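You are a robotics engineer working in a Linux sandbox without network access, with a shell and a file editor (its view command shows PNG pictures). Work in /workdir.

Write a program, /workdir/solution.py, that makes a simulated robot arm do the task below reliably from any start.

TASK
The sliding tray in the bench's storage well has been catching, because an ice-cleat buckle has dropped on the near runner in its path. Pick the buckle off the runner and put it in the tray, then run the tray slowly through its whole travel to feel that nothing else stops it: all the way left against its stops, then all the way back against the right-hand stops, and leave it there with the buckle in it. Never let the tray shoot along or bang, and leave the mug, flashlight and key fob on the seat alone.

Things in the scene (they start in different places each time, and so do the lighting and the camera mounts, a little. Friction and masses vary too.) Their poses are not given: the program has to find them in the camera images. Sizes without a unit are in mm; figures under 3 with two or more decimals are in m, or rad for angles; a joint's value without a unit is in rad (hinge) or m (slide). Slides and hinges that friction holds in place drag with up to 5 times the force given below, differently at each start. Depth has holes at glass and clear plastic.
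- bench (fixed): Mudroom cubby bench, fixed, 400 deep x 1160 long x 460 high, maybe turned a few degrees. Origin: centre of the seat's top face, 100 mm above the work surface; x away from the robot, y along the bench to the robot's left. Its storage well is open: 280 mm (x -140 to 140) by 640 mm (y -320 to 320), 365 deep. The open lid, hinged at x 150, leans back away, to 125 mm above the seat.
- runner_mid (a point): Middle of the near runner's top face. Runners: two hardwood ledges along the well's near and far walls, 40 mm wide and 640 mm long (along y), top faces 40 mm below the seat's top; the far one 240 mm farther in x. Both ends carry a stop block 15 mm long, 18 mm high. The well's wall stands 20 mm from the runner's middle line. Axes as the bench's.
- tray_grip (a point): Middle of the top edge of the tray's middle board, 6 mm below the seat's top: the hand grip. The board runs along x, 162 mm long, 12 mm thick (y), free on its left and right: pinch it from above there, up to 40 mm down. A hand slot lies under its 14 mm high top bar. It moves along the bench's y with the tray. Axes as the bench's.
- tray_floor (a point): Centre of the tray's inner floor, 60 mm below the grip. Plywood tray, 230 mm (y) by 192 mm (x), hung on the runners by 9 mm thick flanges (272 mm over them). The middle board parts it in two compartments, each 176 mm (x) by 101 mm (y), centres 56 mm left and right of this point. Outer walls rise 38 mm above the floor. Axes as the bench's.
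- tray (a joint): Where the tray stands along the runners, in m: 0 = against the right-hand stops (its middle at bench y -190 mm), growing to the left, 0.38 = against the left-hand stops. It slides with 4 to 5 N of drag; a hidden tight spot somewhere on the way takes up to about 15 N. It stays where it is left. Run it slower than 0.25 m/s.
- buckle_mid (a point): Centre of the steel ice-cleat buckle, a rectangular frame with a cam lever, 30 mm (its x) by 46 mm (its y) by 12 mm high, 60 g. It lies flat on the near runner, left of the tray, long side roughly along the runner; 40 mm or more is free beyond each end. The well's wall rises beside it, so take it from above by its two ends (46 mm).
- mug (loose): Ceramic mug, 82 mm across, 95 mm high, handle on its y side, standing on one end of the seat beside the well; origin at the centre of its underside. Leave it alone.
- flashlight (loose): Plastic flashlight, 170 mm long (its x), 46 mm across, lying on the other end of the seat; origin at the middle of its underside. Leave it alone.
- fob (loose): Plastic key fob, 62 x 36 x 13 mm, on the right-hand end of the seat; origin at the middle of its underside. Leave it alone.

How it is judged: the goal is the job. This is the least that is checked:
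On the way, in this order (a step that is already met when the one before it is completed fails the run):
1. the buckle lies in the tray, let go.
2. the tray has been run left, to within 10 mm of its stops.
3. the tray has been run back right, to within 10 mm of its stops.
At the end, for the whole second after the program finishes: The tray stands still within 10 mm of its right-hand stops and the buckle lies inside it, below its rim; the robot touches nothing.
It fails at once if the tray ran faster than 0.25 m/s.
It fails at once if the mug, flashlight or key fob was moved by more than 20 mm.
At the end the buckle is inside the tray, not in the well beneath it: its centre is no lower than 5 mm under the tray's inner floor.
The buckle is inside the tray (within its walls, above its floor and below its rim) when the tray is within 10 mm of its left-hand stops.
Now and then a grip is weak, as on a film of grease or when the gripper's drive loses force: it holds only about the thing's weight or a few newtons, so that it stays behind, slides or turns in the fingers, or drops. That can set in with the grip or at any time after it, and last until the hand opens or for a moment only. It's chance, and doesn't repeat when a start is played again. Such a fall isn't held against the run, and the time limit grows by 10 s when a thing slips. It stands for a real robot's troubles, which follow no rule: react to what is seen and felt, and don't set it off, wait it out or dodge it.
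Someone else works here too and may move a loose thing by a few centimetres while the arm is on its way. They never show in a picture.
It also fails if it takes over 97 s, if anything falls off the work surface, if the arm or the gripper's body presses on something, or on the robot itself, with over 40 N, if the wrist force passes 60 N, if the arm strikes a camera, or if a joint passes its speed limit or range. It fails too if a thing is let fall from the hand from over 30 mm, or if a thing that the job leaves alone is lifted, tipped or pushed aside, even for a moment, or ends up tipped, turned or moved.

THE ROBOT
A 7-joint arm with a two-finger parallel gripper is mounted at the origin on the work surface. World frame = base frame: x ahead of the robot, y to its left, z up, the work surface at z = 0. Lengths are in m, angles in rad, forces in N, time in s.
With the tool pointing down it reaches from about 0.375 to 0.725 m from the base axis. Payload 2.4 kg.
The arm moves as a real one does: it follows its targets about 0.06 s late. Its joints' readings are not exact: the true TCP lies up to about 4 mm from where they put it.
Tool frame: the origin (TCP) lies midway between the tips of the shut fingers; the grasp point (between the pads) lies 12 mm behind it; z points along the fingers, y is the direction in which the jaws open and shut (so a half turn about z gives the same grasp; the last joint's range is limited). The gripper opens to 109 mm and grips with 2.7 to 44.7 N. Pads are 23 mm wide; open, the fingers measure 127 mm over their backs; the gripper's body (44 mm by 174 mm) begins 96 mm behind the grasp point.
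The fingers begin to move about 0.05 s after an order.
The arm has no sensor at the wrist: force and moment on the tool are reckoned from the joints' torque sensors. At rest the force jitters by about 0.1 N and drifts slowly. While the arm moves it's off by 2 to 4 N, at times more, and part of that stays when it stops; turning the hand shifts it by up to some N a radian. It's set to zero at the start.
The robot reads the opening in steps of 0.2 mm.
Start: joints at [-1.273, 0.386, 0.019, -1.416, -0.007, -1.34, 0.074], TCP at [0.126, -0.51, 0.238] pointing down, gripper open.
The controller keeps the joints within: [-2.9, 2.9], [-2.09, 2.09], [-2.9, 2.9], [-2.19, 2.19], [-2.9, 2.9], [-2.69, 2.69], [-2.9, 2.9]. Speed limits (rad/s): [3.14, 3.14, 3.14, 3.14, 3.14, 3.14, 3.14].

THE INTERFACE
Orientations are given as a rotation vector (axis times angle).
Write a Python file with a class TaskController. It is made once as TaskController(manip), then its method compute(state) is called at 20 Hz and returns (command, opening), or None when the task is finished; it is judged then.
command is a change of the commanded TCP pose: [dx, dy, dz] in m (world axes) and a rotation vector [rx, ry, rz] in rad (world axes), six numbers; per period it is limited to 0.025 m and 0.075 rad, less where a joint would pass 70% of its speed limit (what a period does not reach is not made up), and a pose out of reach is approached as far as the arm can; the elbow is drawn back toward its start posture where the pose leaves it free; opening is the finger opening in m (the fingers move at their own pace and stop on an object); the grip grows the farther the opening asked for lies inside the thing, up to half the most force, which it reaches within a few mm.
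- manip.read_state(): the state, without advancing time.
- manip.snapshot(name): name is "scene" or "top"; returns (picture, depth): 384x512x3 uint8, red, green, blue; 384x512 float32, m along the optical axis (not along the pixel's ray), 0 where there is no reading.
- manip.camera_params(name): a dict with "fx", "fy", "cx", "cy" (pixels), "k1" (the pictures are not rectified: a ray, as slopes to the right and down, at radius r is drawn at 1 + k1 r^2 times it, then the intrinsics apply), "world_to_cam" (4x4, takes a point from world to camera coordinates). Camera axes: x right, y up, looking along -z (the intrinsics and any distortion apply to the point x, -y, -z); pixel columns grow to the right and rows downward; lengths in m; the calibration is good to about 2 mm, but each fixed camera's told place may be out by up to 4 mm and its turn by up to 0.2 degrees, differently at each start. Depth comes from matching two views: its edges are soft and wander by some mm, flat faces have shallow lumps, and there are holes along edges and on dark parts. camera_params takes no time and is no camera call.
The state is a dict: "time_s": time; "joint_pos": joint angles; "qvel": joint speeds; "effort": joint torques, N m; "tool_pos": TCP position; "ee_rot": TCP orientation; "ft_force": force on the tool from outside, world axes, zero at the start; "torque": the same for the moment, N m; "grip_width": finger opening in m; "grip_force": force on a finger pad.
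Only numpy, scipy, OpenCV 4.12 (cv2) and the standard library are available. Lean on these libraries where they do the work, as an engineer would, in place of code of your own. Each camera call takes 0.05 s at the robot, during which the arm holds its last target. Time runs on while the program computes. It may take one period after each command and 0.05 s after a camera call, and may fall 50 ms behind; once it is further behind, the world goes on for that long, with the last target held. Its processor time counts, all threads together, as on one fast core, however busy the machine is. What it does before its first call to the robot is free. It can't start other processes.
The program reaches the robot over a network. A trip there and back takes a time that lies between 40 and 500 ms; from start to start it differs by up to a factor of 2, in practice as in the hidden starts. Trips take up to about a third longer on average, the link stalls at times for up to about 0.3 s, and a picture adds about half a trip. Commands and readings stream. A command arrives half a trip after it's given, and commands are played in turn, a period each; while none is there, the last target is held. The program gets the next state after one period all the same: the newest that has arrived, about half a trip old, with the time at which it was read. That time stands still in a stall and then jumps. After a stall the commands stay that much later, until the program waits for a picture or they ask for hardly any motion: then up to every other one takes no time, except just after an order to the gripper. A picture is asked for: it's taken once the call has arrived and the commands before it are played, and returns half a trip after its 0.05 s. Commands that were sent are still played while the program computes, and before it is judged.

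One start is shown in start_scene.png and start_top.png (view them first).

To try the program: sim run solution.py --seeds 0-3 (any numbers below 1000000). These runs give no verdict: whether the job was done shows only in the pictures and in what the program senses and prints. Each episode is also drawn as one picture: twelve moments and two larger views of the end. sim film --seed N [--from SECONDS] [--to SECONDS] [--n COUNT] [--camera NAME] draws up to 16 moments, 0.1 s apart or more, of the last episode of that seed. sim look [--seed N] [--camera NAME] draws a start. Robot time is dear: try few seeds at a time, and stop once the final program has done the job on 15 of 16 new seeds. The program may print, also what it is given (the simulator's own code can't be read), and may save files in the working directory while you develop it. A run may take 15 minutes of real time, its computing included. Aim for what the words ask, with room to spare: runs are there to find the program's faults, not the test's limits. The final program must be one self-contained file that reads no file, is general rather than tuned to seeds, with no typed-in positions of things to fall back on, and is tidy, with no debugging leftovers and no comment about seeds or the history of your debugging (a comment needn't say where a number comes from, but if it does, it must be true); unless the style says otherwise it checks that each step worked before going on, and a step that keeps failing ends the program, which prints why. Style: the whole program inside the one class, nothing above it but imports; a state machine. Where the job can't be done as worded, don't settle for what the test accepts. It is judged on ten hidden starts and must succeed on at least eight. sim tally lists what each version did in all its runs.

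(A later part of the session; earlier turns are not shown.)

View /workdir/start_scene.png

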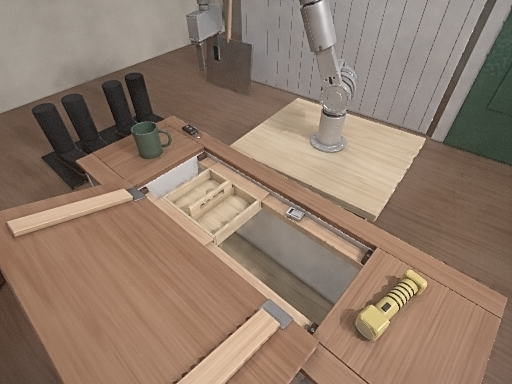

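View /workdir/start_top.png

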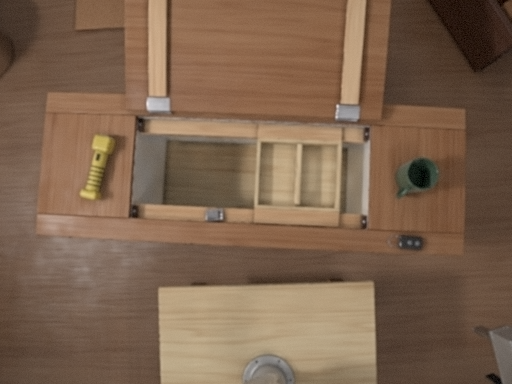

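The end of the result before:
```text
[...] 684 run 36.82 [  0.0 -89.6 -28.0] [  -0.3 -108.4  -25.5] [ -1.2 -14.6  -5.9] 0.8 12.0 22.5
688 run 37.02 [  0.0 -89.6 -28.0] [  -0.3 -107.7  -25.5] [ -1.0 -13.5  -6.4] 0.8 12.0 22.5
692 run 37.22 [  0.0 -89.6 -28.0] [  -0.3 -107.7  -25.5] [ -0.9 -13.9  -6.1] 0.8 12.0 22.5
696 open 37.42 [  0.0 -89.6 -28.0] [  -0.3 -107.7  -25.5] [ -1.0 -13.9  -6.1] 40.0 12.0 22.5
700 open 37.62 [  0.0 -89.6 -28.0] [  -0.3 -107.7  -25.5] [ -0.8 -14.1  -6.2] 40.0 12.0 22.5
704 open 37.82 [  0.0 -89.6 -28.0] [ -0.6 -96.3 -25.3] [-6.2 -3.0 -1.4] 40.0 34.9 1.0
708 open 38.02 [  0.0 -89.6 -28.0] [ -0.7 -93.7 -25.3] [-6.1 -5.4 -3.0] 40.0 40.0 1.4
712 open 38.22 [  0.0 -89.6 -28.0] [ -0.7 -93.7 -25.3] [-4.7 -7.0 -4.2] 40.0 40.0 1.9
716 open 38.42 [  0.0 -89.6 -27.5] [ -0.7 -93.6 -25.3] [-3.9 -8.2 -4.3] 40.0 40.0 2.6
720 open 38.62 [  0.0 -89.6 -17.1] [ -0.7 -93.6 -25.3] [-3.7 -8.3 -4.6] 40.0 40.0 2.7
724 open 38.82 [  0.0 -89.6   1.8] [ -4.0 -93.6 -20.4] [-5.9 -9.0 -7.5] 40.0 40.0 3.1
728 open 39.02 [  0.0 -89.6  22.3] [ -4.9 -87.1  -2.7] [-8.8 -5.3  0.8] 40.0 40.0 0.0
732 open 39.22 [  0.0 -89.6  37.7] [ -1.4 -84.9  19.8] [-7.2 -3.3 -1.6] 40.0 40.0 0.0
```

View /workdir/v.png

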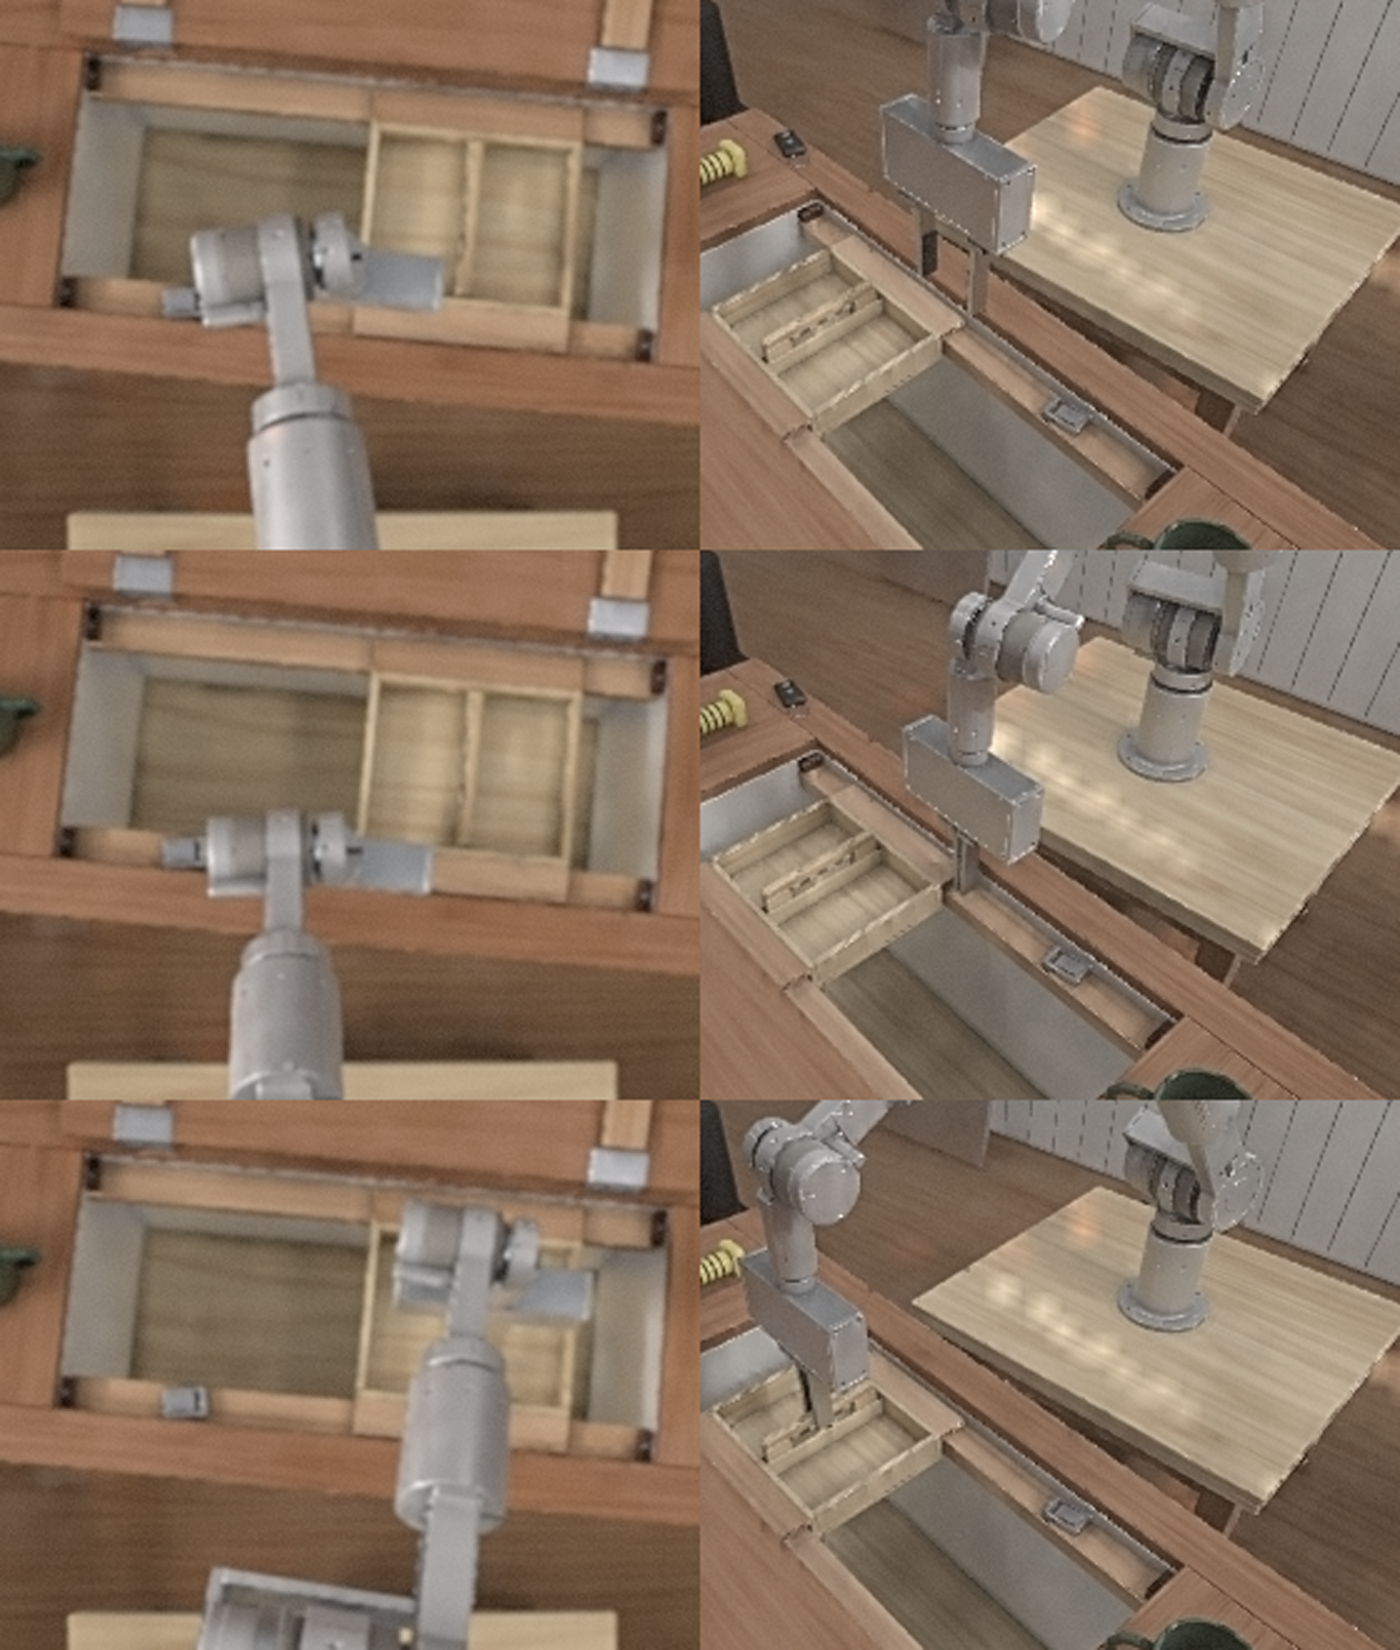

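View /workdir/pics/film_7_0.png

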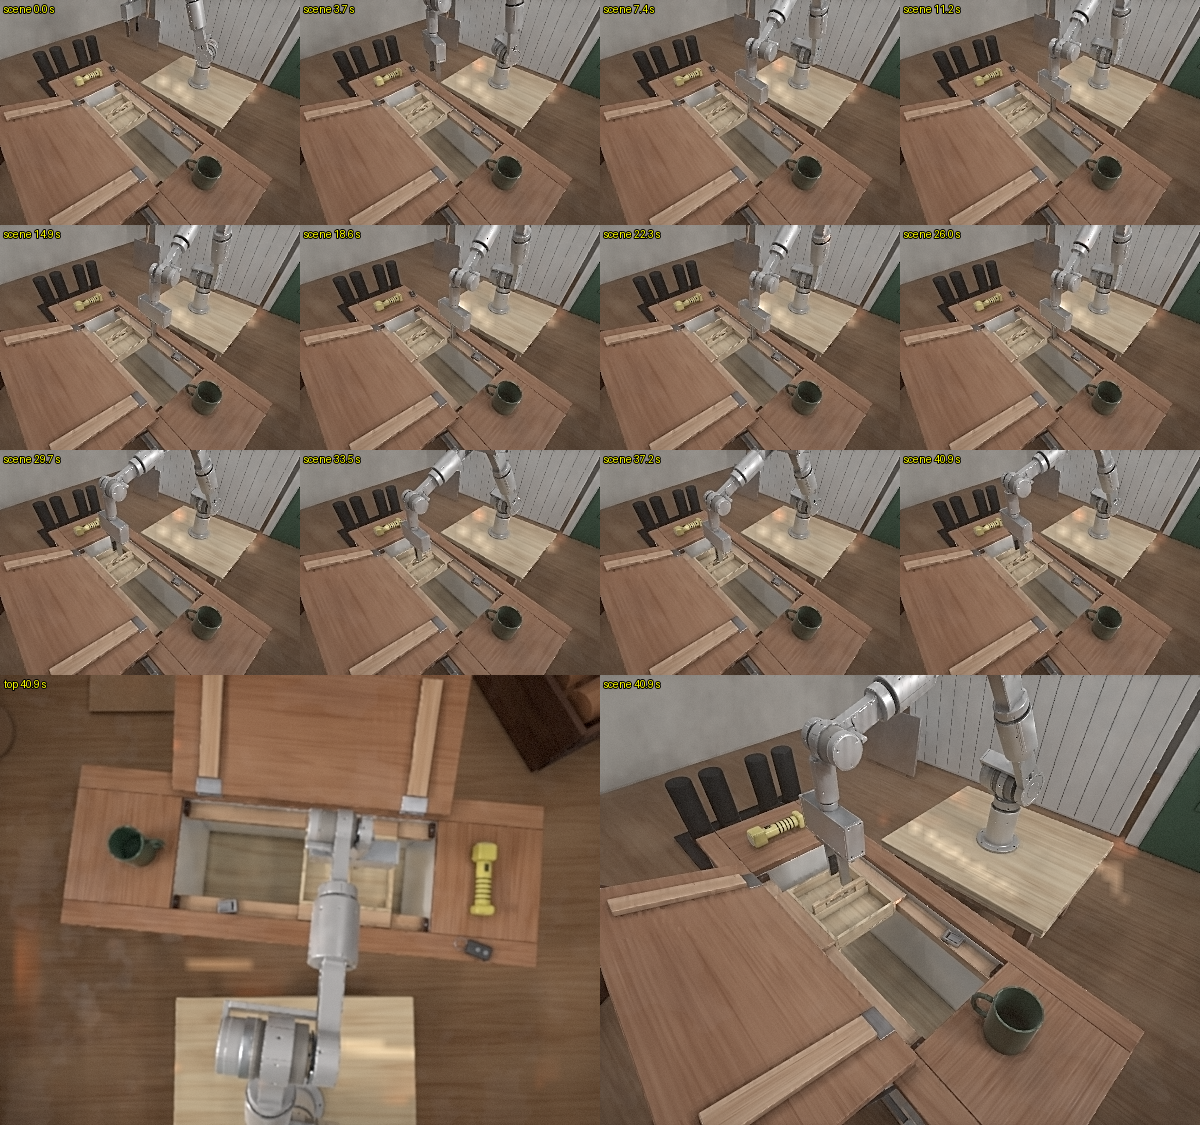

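```bash
cd /workdir; cat > t.py <<'E'
import pickle,sys,numpy as np
from scipy.spatial.transform import Rotation as R
np.set_printoptions(suppress=True,linewidth=220,precision=2,floatmode='fixed')
log,pics,q,ty=pickle.load(open('logs/e15047001.pkl','rb'))
Ri=R.from_rotvec([0,0,q[3]]).inv()
s0=log[600][1]; print(s0['joint_pos'])
for i in list(range(668,740)):
    tag,st,p,op=log[i]
    print(i,'%.2f'%st['time_s'],'%.1f'%(Ri.apply(p-q[:3])*1000)[1],Ri.apply(st['tool_pos']-q[:3])*1000,Ri.apply(st['ft_force']),(st['joint_pos']-s0['joint_pos'])*1000,st['effort']-s0['effort'],Ri.apply((R.from_rotvec(st['ee_rot'])*R.from_rotvec(s0['ee_rot']).inv()).as_rotvec())*1000)
E
python3 t.py
```

```text
[-0.19  0.68  0.03 -1.40 -0.02 -1.05 -0.06]
668 36.02 -111.6 [  -0.38 -111.12  -25.50] [-6.57  2.54  1.82] [-3.16 -2.98 12.02 -2.08 -3.02 -0.28  4.15] [-3.98 -2.64 -2.89  0.13 -1.73  0.16  0.10] [ 4.81 -1.18  3.55]
669 36.07 -109.6 [  -0.38 -111.12  -25.50] [-6.28  2.74  1.79] [-3.20 -2.98 12.09 -2.10 -3.07 -0.28  4.18] [-3.97 -2.65 -2.90  0.08 -1.72  0.15  0.10] [ 4.81 -1.17  3.56]
670 36.12 -107.6 [  -0.38 -111.11  -25.50] [-6.43  2.67  1.98] [-3.23 -3.00 12.15 -2.11 -3.11 -0.28  4.21] [-3.98 -2.63 -2.88  0.08 -1.73  0.15  0.11] [ 4.81 -1.17  3.57]
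671 36.17 -105.6 [  -0.38 -111.12  -25.50] [-6.27  2.63  2.11] [-3.28 -3.01 12.21 -2.12 -3.16 -0.28  4.24] [-4.00 -2.60 -2.90  0.06 -1.74  0.13  0.09] [ 4.81 -1.18  3.56]
672 36.22 -103.6 [  -0.38 -111.12  -25.50] [-5.80  2.73  1.68] [-3.24 -3.11 12.23 -2.32 -3.27 -0.04  4.75] [-0.50 -2.92 -3.01 -0.14 -1.74  0.10  0.12] [ 4.72 -1.31  3.17]
673 36.27 -101.6 [  -0.38 -111.11  -25.49] [-6.11  0.29  0.05] [-2.06 -3.37 12.08 -3.06 -5.42  0.73  7.10] [ 0.48 -3.89 -2.99  0.48 -1.09  0.16  0.17] [ 2.75 -1.50  2.94]
674 36.32 -99.6 [  -0.38 -111.11  -25.49] [-6.04 -1.45 -0.59] [-0.30 -3.65 11.71 -3.98 -8.41  1.68 10.34] [ 1.35 -4.28 -2.98  0.56 -0.59  0.12  0.19] [-0.08 -1.68  2.68]
675 36.37 -97.6 [  -0.37 -111.12  -25.49] [-6.65 -3.96 -1.10] [  1.66  -3.96  10.56  -4.98 -10.31   3.01  13.22] [ 2.51 -4.56 -1.65  0.98  0.06  0.32  0.27] [-2.46 -2.17  1.83]
676 36.42 -95.6 [  -0.36 -111.13  -25.49] [-6.98 -3.95 -1.26] [  2.53  -4.35   9.77  -5.93 -10.67   4.36  15.43] [ 2.46 -4.64 -1.64  1.10  0.32  0.37  0.35] [-3.29 -2.92  0.09]
677 36.47 -93.6 [  -0.35 -111.12  -25.48] [-6.92 -2.70 -1.23] [  2.74  -4.77   9.38  -6.78 -10.37   5.59  17.62] [ 5.02 -4.80 -1.22  1.08  0.40  0.38  0.48] [-3.29 -3.72 -2.32]
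678 36.52 -91.6 [  -0.35 -111.15  -25.47] [-6.20 -7.60 -3.68] [  6.42  -4.90   8.60  -7.84 -16.66   6.42  22.93] [ 2.99 -6.35 -0.67  1.47  0.90  0.16  0.41] [-9.18 -3.40 -1.42]
679 36.57 -89.6 [  -0.36 -111.18  -25.45] [-3.99 -6.52 -5.15] [  9.90  -4.92   3.99  -8.50 -15.12   8.24  25.16] [ 5.19 -6.71 -0.50  0.74  1.21 -0.60  0.48] [-10.74  -4.41  -4.47]
680 36.62 -89.6 [  -0.33 -111.15  -25.46] [ -4.19 -11.89  -6.66] [ 13.04  -4.91   2.33  -9.18 -18.37   9.13  29.59] [ 6.95 -7.97  1.54  1.13  1.93 -0.61  0.48] [-14.56  -4.48  -5.40]
681 36.67 -89.6 [  -0.32 -111.15  -25.47] [ -4.15 -13.66  -7.53] [ 15.37  -4.97   0.75  -9.84 -20.19  10.12  33.08] [ 8.74 -8.40  2.58  1.39  2.31 -0.61  0.49] [-17.10  -4.78  -6.86]
682 36.72 -89.6 [  -0.31 -111.04  -25.47] [ -3.81 -15.25  -8.00] [ 17.62  -5.07  -0.59 -10.52 -21.95  11.00  36.09] [ 9.92 -8.59  3.30  1.28  2.68 -0.74  0.51] [-19.44  -5.02  -7.76]
683 36.77 -89.6 [  -0.32 -110.09  -25.47] [ -2.87 -16.23  -8.17] [ 20.05  -5.30  -1.35 -11.16 -22.30  11.54  39.06] [10.51 -8.51  3.71  0.86  2.88 -1.01  0.47] [-20.18  -5.17  -8.69]
684 36.82 -89.6 [  -0.34 -108.36  -25.47] [ -1.22 -14.56  -5.91] [ 22.50  -5.59  -1.29 -11.64 -21.62  11.55  41.31] [ 8.43 -6.74  3.28 -0.57  2.78 -1.55  0.40] [-19.54  -5.06  -8.77]
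685 36.87 -89.6 [  -0.34 -107.70  -25.47] [ -1.19 -13.83  -6.29] [ 23.55  -5.70  -1.30 -11.83 -21.54  11.55  42.03] [ 7.91 -7.04  2.93 -0.51  2.59 -1.60  0.39] [-19.47  -5.00  -8.49]
686 36.92 -89.6 [  -0.34 -107.70  -25.47] [ -0.86 -13.58  -6.15] [ 23.55  -5.70  -1.32 -11.84 -21.49  11.56  42.14] [ 8.43 -6.99  2.92 -0.64  2.59 -1.63  0.39] [-19.43  -5.01  -8.64]
687 36.97 -89.6 [  -0.34 -107.70  -25.47] [ -1.04 -13.57  -6.23] [ 23.53  -5.71  -1.32 -11.84 -21.44  11.56  42.16] [ 8.31 -7.01  2.94 -0.59  2.58 -1.61  0.38] [-19.39  -5.02  -8.71]
688 37.02 -89.6 [  -0.34 -107.70  -25.47] [ -0.98 -13.49  -6.39] [ 23.54  -5.70  -1.33 -11.84 -21.46  11.57  42.17] [ 8.26 -7.15  2.93 -0.54  2.58 -1.63  0.40] [-19.41  -5.01  -8.69]
689 37.07 -89.6 [  -0.34 -107.70  -25.47] [ -0.86 -13.64  -6.43] [ 23.55  -5.70  -1.32 -11.84 -21.50  11.56  42.17] [ 8.28 -7.18  2.99 -0.53  2.57 -1.61  0.40] [-19.44  -5.01  -8.66]
690 37.12 -89.6 [  -0.35 -107.70  -25.47] [ -0.90 -13.57  -6.44] [ 23.55  -5.70  -1.32 -11.85 -21.50  11.56  42.18] [ 8.27 -7.05  3.01 -0.61  2.55 -1.61  0.38] [-19.44  -5.00  -8.68]
691 37.17 -89.6 [  -0.34 -107.70  -25.47] [ -0.99 -13.75  -6.15] [ 23.54  -5.70  -1.32 -11.84 -21.47  11.57  42.22] [ 8.34 -7.02  3.12 -0.65  2.60 -1.62  0.39] [-19.42  -5.01  -8.74]
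692 37.22 -89.6 [  -0.35 -107.70  -25.47] [ -0.91 -13.88  -6.14] [ 23.55  -5.70  -1.32 -11.85 -21.47  11.56  42.24] [ 8.39 -6.97  3.21 -0.67  2.60 -1.61  0.39] [-19.41  -5.01  -8.75]
693 37.27 -89.6 [  -0.34 -107.70  -25.47] [ -0.90 -13.99  -6.15] [ 23.54  -5.70  -1.32 -11.84 -21.47  11.57  42.25] [ 8.43 -7.01  3.27 -0.69  2.63 -1.64  0.39] [-19.42  -5.02  -8.76]
694 37.32 -89.6 [  -0.34 -107.70  -25.47] [ -0.99 -14.07  -6.16] [ 23.55  -5.70  -1.32 -11.84 -21.49  11.57  42.26] [ 8.44 -7.02  3.32 -0.66  2.63 -1.60  0.39] [-19.43  -5.01  -8.76]
695 37.37 -89.6 [  -0.34 -107.70  -25.47] [ -1.00 -14.04  -6.08] [ 23.55  -5.70  -1.32 -11.84 -21.49  11.57  42.26] [ 8.46 -7.01  3.34 -0.71  2.62 -1.64  0.38] [-19.43  -5.01  -8.76]
696 37.42 -89.6 [  -0.35 -107.70  -25.47] [ -1.01 -13.92  -6.10] [ 23.55  -5.70  -1.32 -11.85 -21.48  11.56  42.27] [ 8.44 -7.01  3.36 -0.73  2.63 -1.63  0.38] [-19.42  -5.00  -8.78]
697 37.47 -89.6 [  -0.34 -107.70  -25.47] [ -0.81 -13.79  -6.03] [ 23.55  -5.70  -1.32 -11.85 -21.48  11.56  42.28] [ 8.42 -6.98  3.39 -0.76  2.61 -1.65  0.37] [-19.42  -5.01  -8.79]
698 37.52 -89.6 [  -0.34 -107.70  -25.47] [ -0.89 -14.08  -6.09] [ 23.54  -5.70  -1.32 -11.84 -21.48  11.56  42.29] [ 8.43 -6.97  3.42 -0.77  2.62 -1.65  0.38] [-19.42  -5.01  -8.80]
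699 37.57 -89.6 [  -0.34 -107.70  -25.47] [ -0.84 -14.23  -6.28] [ 23.55  -5.70  -1.32 -11.84 -21.49  11.56  42.31] [ 8.42 -7.00  3.44 -0.77  2.61 -1.65  0.37] [-19.43  -5.01  -8.81]
700 37.62 -89.6 [  -0.34 -107.70  -25.47] [ -0.77 -14.13  -6.17] [ 23.55  -5.70  -1.32 -11.84 -21.48  11.56  42.31] [ 8.45 -7.01  3.49 -0.78  2.63 -1.66  0.38] [-19.42  -5.01  -8.82]
701 37.67 -89.6 [  -0.42 -106.26  -25.43] [-4.57 -9.51 -3.21] [ 24.00  -6.00  -0.86 -11.83 -18.39  11.04  48.45] [ 7.09 -5.33  3.10  0.28  2.19 -0.89  0.17] [-16.42  -4.96 -15.70]
702 37.72 -89.6 [  -0.51 -103.33  -25.35] [-5.48 -7.00 -2.44] [ 25.43  -6.53   0.90 -11.84 -14.72   9.80  49.09] [ 5.09 -5.05  1.63  0.46  1.49 -0.60  0.10] [-12.14  -4.40 -15.39]
703 37.77 -89.6 [ -0.57 -99.84 -25.33] [-5.85 -7.37 -0.72] [ 26.76  -7.12   4.89 -11.99 -13.24   8.06  49.35] [ 5.08 -3.95  1.88  0.15  1.59 -0.50  0.01] [ -8.36  -3.31 -11.97]
704 37.82 -89.6 [ -0.60 -96.34 -25.33] [-6.18 -2.98 -1.40] [ 28.42  -7.61   8.49 -12.14 -11.67   6.58  49.21] [ 1.51 -4.64 -0.66  0.83  0.47 -0.24 -0.00] [-4.74 -2.33 -8.14]
705 37.87 -89.6 [ -0.63 -94.63 -25.31] [-6.19 -5.31 -1.51] [ 29.91  -7.89   9.42 -12.33 -10.71   6.13  48.53] [ 3.50 -4.45  0.73  0.68  1.07 -0.31 -0.05] [-3.33 -2.02 -5.72]
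706 37.92 -89.6 [ -0.67 -94.02 -25.31] [-6.70 -5.56 -1.43] [ 30.82  -7.96   9.55 -12.46 -10.76   5.98  47.87] [ 3.78 -4.56  0.90  0.93  1.16 -0.15  0.00] [-3.30 -1.81 -4.02]
707 37.97 -89.6 [ -0.68 -93.81 -25.30] [-6.35 -5.26 -2.91] [ 31.50  -7.95   8.94 -12.48 -10.28   6.07  47.35] [ 3.61 -5.36  0.61  1.22  1.03 -0.24 -0.01] [-3.27 -1.85 -3.53]
708 38.02 -89.6 [ -0.69 -93.73 -25.30] [-6.07 -5.40 -2.98] [ 32.02  -7.93   8.28 -12.48  -9.80   6.19  46.90] [ 3.73 -5.09  0.69  1.15  1.06 -0.29  0.01] [-3.27 -1.93 -3.32]
709 38.07 -89.6 [ -0.70 -93.71 -25.29] [-6.07 -5.29 -3.56] [ 32.41  -7.92   7.70 -12.49  -9.45   6.29  46.54] [ 3.73 -5.20  0.63  1.27  1.05 -0.32  0.03] [-3.32 -2.00 -3.19]
710 38.12 -89.6 [ -0.70 -93.70 -25.28] [-5.69 -5.80 -4.11] [ 32.71  -7.90   7.26 -12.48  -9.17   6.38  46.27] [ 3.97 -5.22  0.79  1.20  1.13 -0.49  0.02] [-3.36 -2.06 -3.10]
711 38.17 -89.6 [ -0.70 -93.69 -25.28] [-5.21 -6.01 -4.29] [ 32.92  -7.89   6.93 -12.48  -8.94   6.45  46.04] [ 4.08 -5.22  0.83  1.15  1.19 -0.58  0.01] [-3.37 -2.10 -3.04]
712 38.22 -89.6 [ -0.71 -93.67 -25.28] [-4.70 -6.98 -4.24] [ 32.97  -7.88   7.05 -12.49  -9.21   6.37  45.84] [ 4.60 -5.06  1.31  0.89  1.34 -0.75  0.00] [-3.53 -2.01 -2.56]
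713 38.27 -89.6 [ -0.72 -93.66 -25.29] [-4.02 -7.49 -4.57] [ 32.90  -7.88   7.30 -12.48  -9.51   6.26  45.69] [ 4.68 -5.12  1.65  0.69  1.49 -0.95 -0.02] [-3.63 -1.91 -2.14]
714 38.32 -89.6 [ -0.73 -93.64 -25.29] [-3.98 -7.57 -4.71] [ 32.87  -7.88   7.52 -12.48  -9.82   6.16  45.57] [ 4.54 -5.09  1.75  0.66  1.54 -1.02 -0.00] [-3.76 -1.82 -1.72]
715 38.37 -89.6 [ -0.74 -93.63 -25.29] [-3.62 -8.28 -4.38] [ 32.85  -7.87   7.69 -12.48 -10.06   6.09  45.51] [ 4.64 -4.89  2.00  0.55  1.64 -1.05 -0.00] [-3.86 -1.74 -1.43]
716 38.42 -89.6 [ -0.73 -93.63 -25.29] [-3.85 -8.20 -4.33] [ 32.84  -7.88   7.70 -12.47 -10.06   6.08  45.51] [ 4.63 -4.88  2.06  0.57  1.64 -1.05 -0.02] [-3.86 -1.74 -1.43]
717 38.47 -89.6 [ -0.73 -93.63 -25.29] [-3.79 -8.18 -4.41] [ 32.83  -7.88   7.71 -12.48 -10.06   6.08  45.51] [ 4.64 -4.91  2.09  0.54  1.64 -1.06 -0.01] [-3.85 -1.74 -1.43]
718 38.52 -89.6 [ -0.73 -93.63 -25.29] [-3.90 -8.24 -4.40] [ 32.84  -7.87   7.71 -12.48 -10.06   6.08  45.51] [ 4.58 -4.86  2.07  0.53  1.62 -1.06 -0.02] [-3.85 -1.74 -1.43]
719 38.57 -89.6 [ -0.73 -93.63 -25.29] [-3.72 -8.15 -4.29] [ 32.84  -7.88   7.71 -12.48 -10.06   6.08  45.51] [ 4.59 -4.90  2.09  0.53  1.62 -1.07  0.01] [-3.85 -1.74 -1.42]
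720 38.62 -89.6 [ -0.74 -93.62 -25.29] [-3.75 -8.35 -4.57] [ 32.84  -7.87   7.72 -12.46 -10.08   6.04  45.44] [ 4.63 -6.23  2.21  1.06  1.63 -1.09 -0.00] [-3.86 -1.71 -1.34]
721 38.67 -89.6 [ -0.81 -93.62 -25.23] [-2.77 -8.14 -6.54] [ 32.80  -7.98   7.86 -12.47 -10.24   5.76  45.04] [ 4.01 -8.40  1.65  2.53  1.45 -1.44  0.03] [-3.92 -1.54 -0.79]
722 38.72 -89.6 [ -1.60 -93.61 -24.55] [-1.71 -8.99 -6.12] [ 32.79  -9.08   7.97 -12.43 -10.41   2.82  44.94] [ 4.29 -7.81  2.19  3.50  1.64 -1.80 -0.03] [-4.03  0.27 -0.55]
723 38.77 -89.6 [ -2.93 -93.61 -22.96] [ -4.30 -10.26  -7.74] [ 32.76 -11.15   8.00 -11.30 -10.35  -3.73  45.21] [ 4.72 -9.05  3.00  5.31  1.92 -0.93  0.02] [-4.03  3.62 -0.92]
724 38.82 -89.6 [ -4.05 -93.60 -20.44] [-5.89 -9.00 -7.54] [ 32.75 -14.10   8.10  -8.94 -10.33 -11.90  45.42] [ 3.78 -8.93  2.59  6.04  1.64 -0.42  0.06] [-4.09  6.48 -1.18]
725 38.87 -89.6 [ -4.71 -93.58 -17.07] [-5.64 -9.29 -7.91] [ 32.74 -17.81   8.30  -5.31 -10.39 -20.94  45.54] [ 3.61 -9.06  2.77  6.09  1.70 -0.50  0.00] [-4.23  8.18 -1.27]
726 38.92 -89.6 [ -4.93 -93.54 -12.94] [-5.59 -7.64 -7.07] [ 32.74 -22.18   8.61  -0.50 -10.48 -30.72  45.65] [ 2.27 -8.30  1.90  5.84  1.24 -0.49  0.02] [-4.40  8.78 -1.28]
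727 38.97 -89.6 [ -4.85 -93.10  -8.23] [-6.78 -6.96 -1.98] [ 32.73 -27.03   9.08   5.32  -9.43 -41.17  45.85] [ 1.90 -7.47  1.75  5.95  1.11 -0.10  0.07] [-3.51  8.54 -1.82]
728 39.02 -89.6 [ -4.85 -87.13  -2.69] [-8.75 -5.29  0.83] [ 32.91 -33.13  16.17  13.04  -2.55 -56.80  49.78] [ 2.79 -2.46  1.17  3.79  0.64  0.28 -0.05] [ 6.53 10.04 -3.26]
729 39.07 -89.6 [ -2.39 -82.37   2.93] [-8.30 -2.85 -1.95] [ 38.23 -38.60  18.74  20.76  -1.59 -64.37  46.32] [-0.13 -4.80 -0.71  5.72 -0.17  0.47  0.05] [8.50 4.35 7.00]
730 39.12 -89.6 [ -0.80 -81.00   8.79] [-7.15 -1.01 -1.03] [ 38.80 -44.10  20.92  28.98  -1.65 -74.20  47.33] [-2.20 -3.63 -2.19  4.66 -0.64  0.12  0.04] [9.36 0.42 8.15]
731 39.17 -89.6 [ -1.02 -83.08  14.47] [-6.35 -2.11 -1.32] [ 36.70 -49.23  20.77  36.72  -3.54 -87.46  48.66] [-0.83 -3.17 -2.07  4.26 -0.33 -0.22 -0.02] [7.21 0.83 5.24]
732 39.22 -89.6 [ -1.38 -84.88  19.80] [-7.23 -3.27 -1.61] [  34.52  -53.94   20.77   44.27   -4.61 -100.52   47.55] [-0.20 -3.44 -1.68  4.83 -0.03  0.08 -0.02] [5.89 1.64 4.42]
733 39.27 -89.6 [ -1.79 -86.53  24.85] [-6.94 -3.44 -0.52] [  32.47  -58.28   20.70   51.58   -5.42 -113.08   46.90] [-0.02 -2.57 -1.46  4.20  0.04 -0.07 -0.04] [4.80 2.56 3.09]
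734 39.32 -89.6 [ -1.55 -88.13  29.53] [-6.08 -2.80 -0.93] [  30.53  -62.22   20.59   58.50   -6.16 -122.91   46.66] [-0.50 -2.71 -1.93  4.12 -0.17 -0.29 -0.06] [3.76 1.56 1.40]
735 39.37 -89.6 [ -1.43 -89.58  33.78] [-6.65 -0.82 -0.97] [  29.00  -65.69   20.36   64.89   -7.07 -132.11   46.59] [-1.42 -2.66 -2.78  4.46 -0.76 -0.08 -0.00] [ 2.52  0.92 -0.10]
Traceback (most recent call last):
  File "/workdir/t.py", line 8, in <module>
    tag,st,p,op=log[i]
                ~~~^^^
IndexError: list index out of range
```

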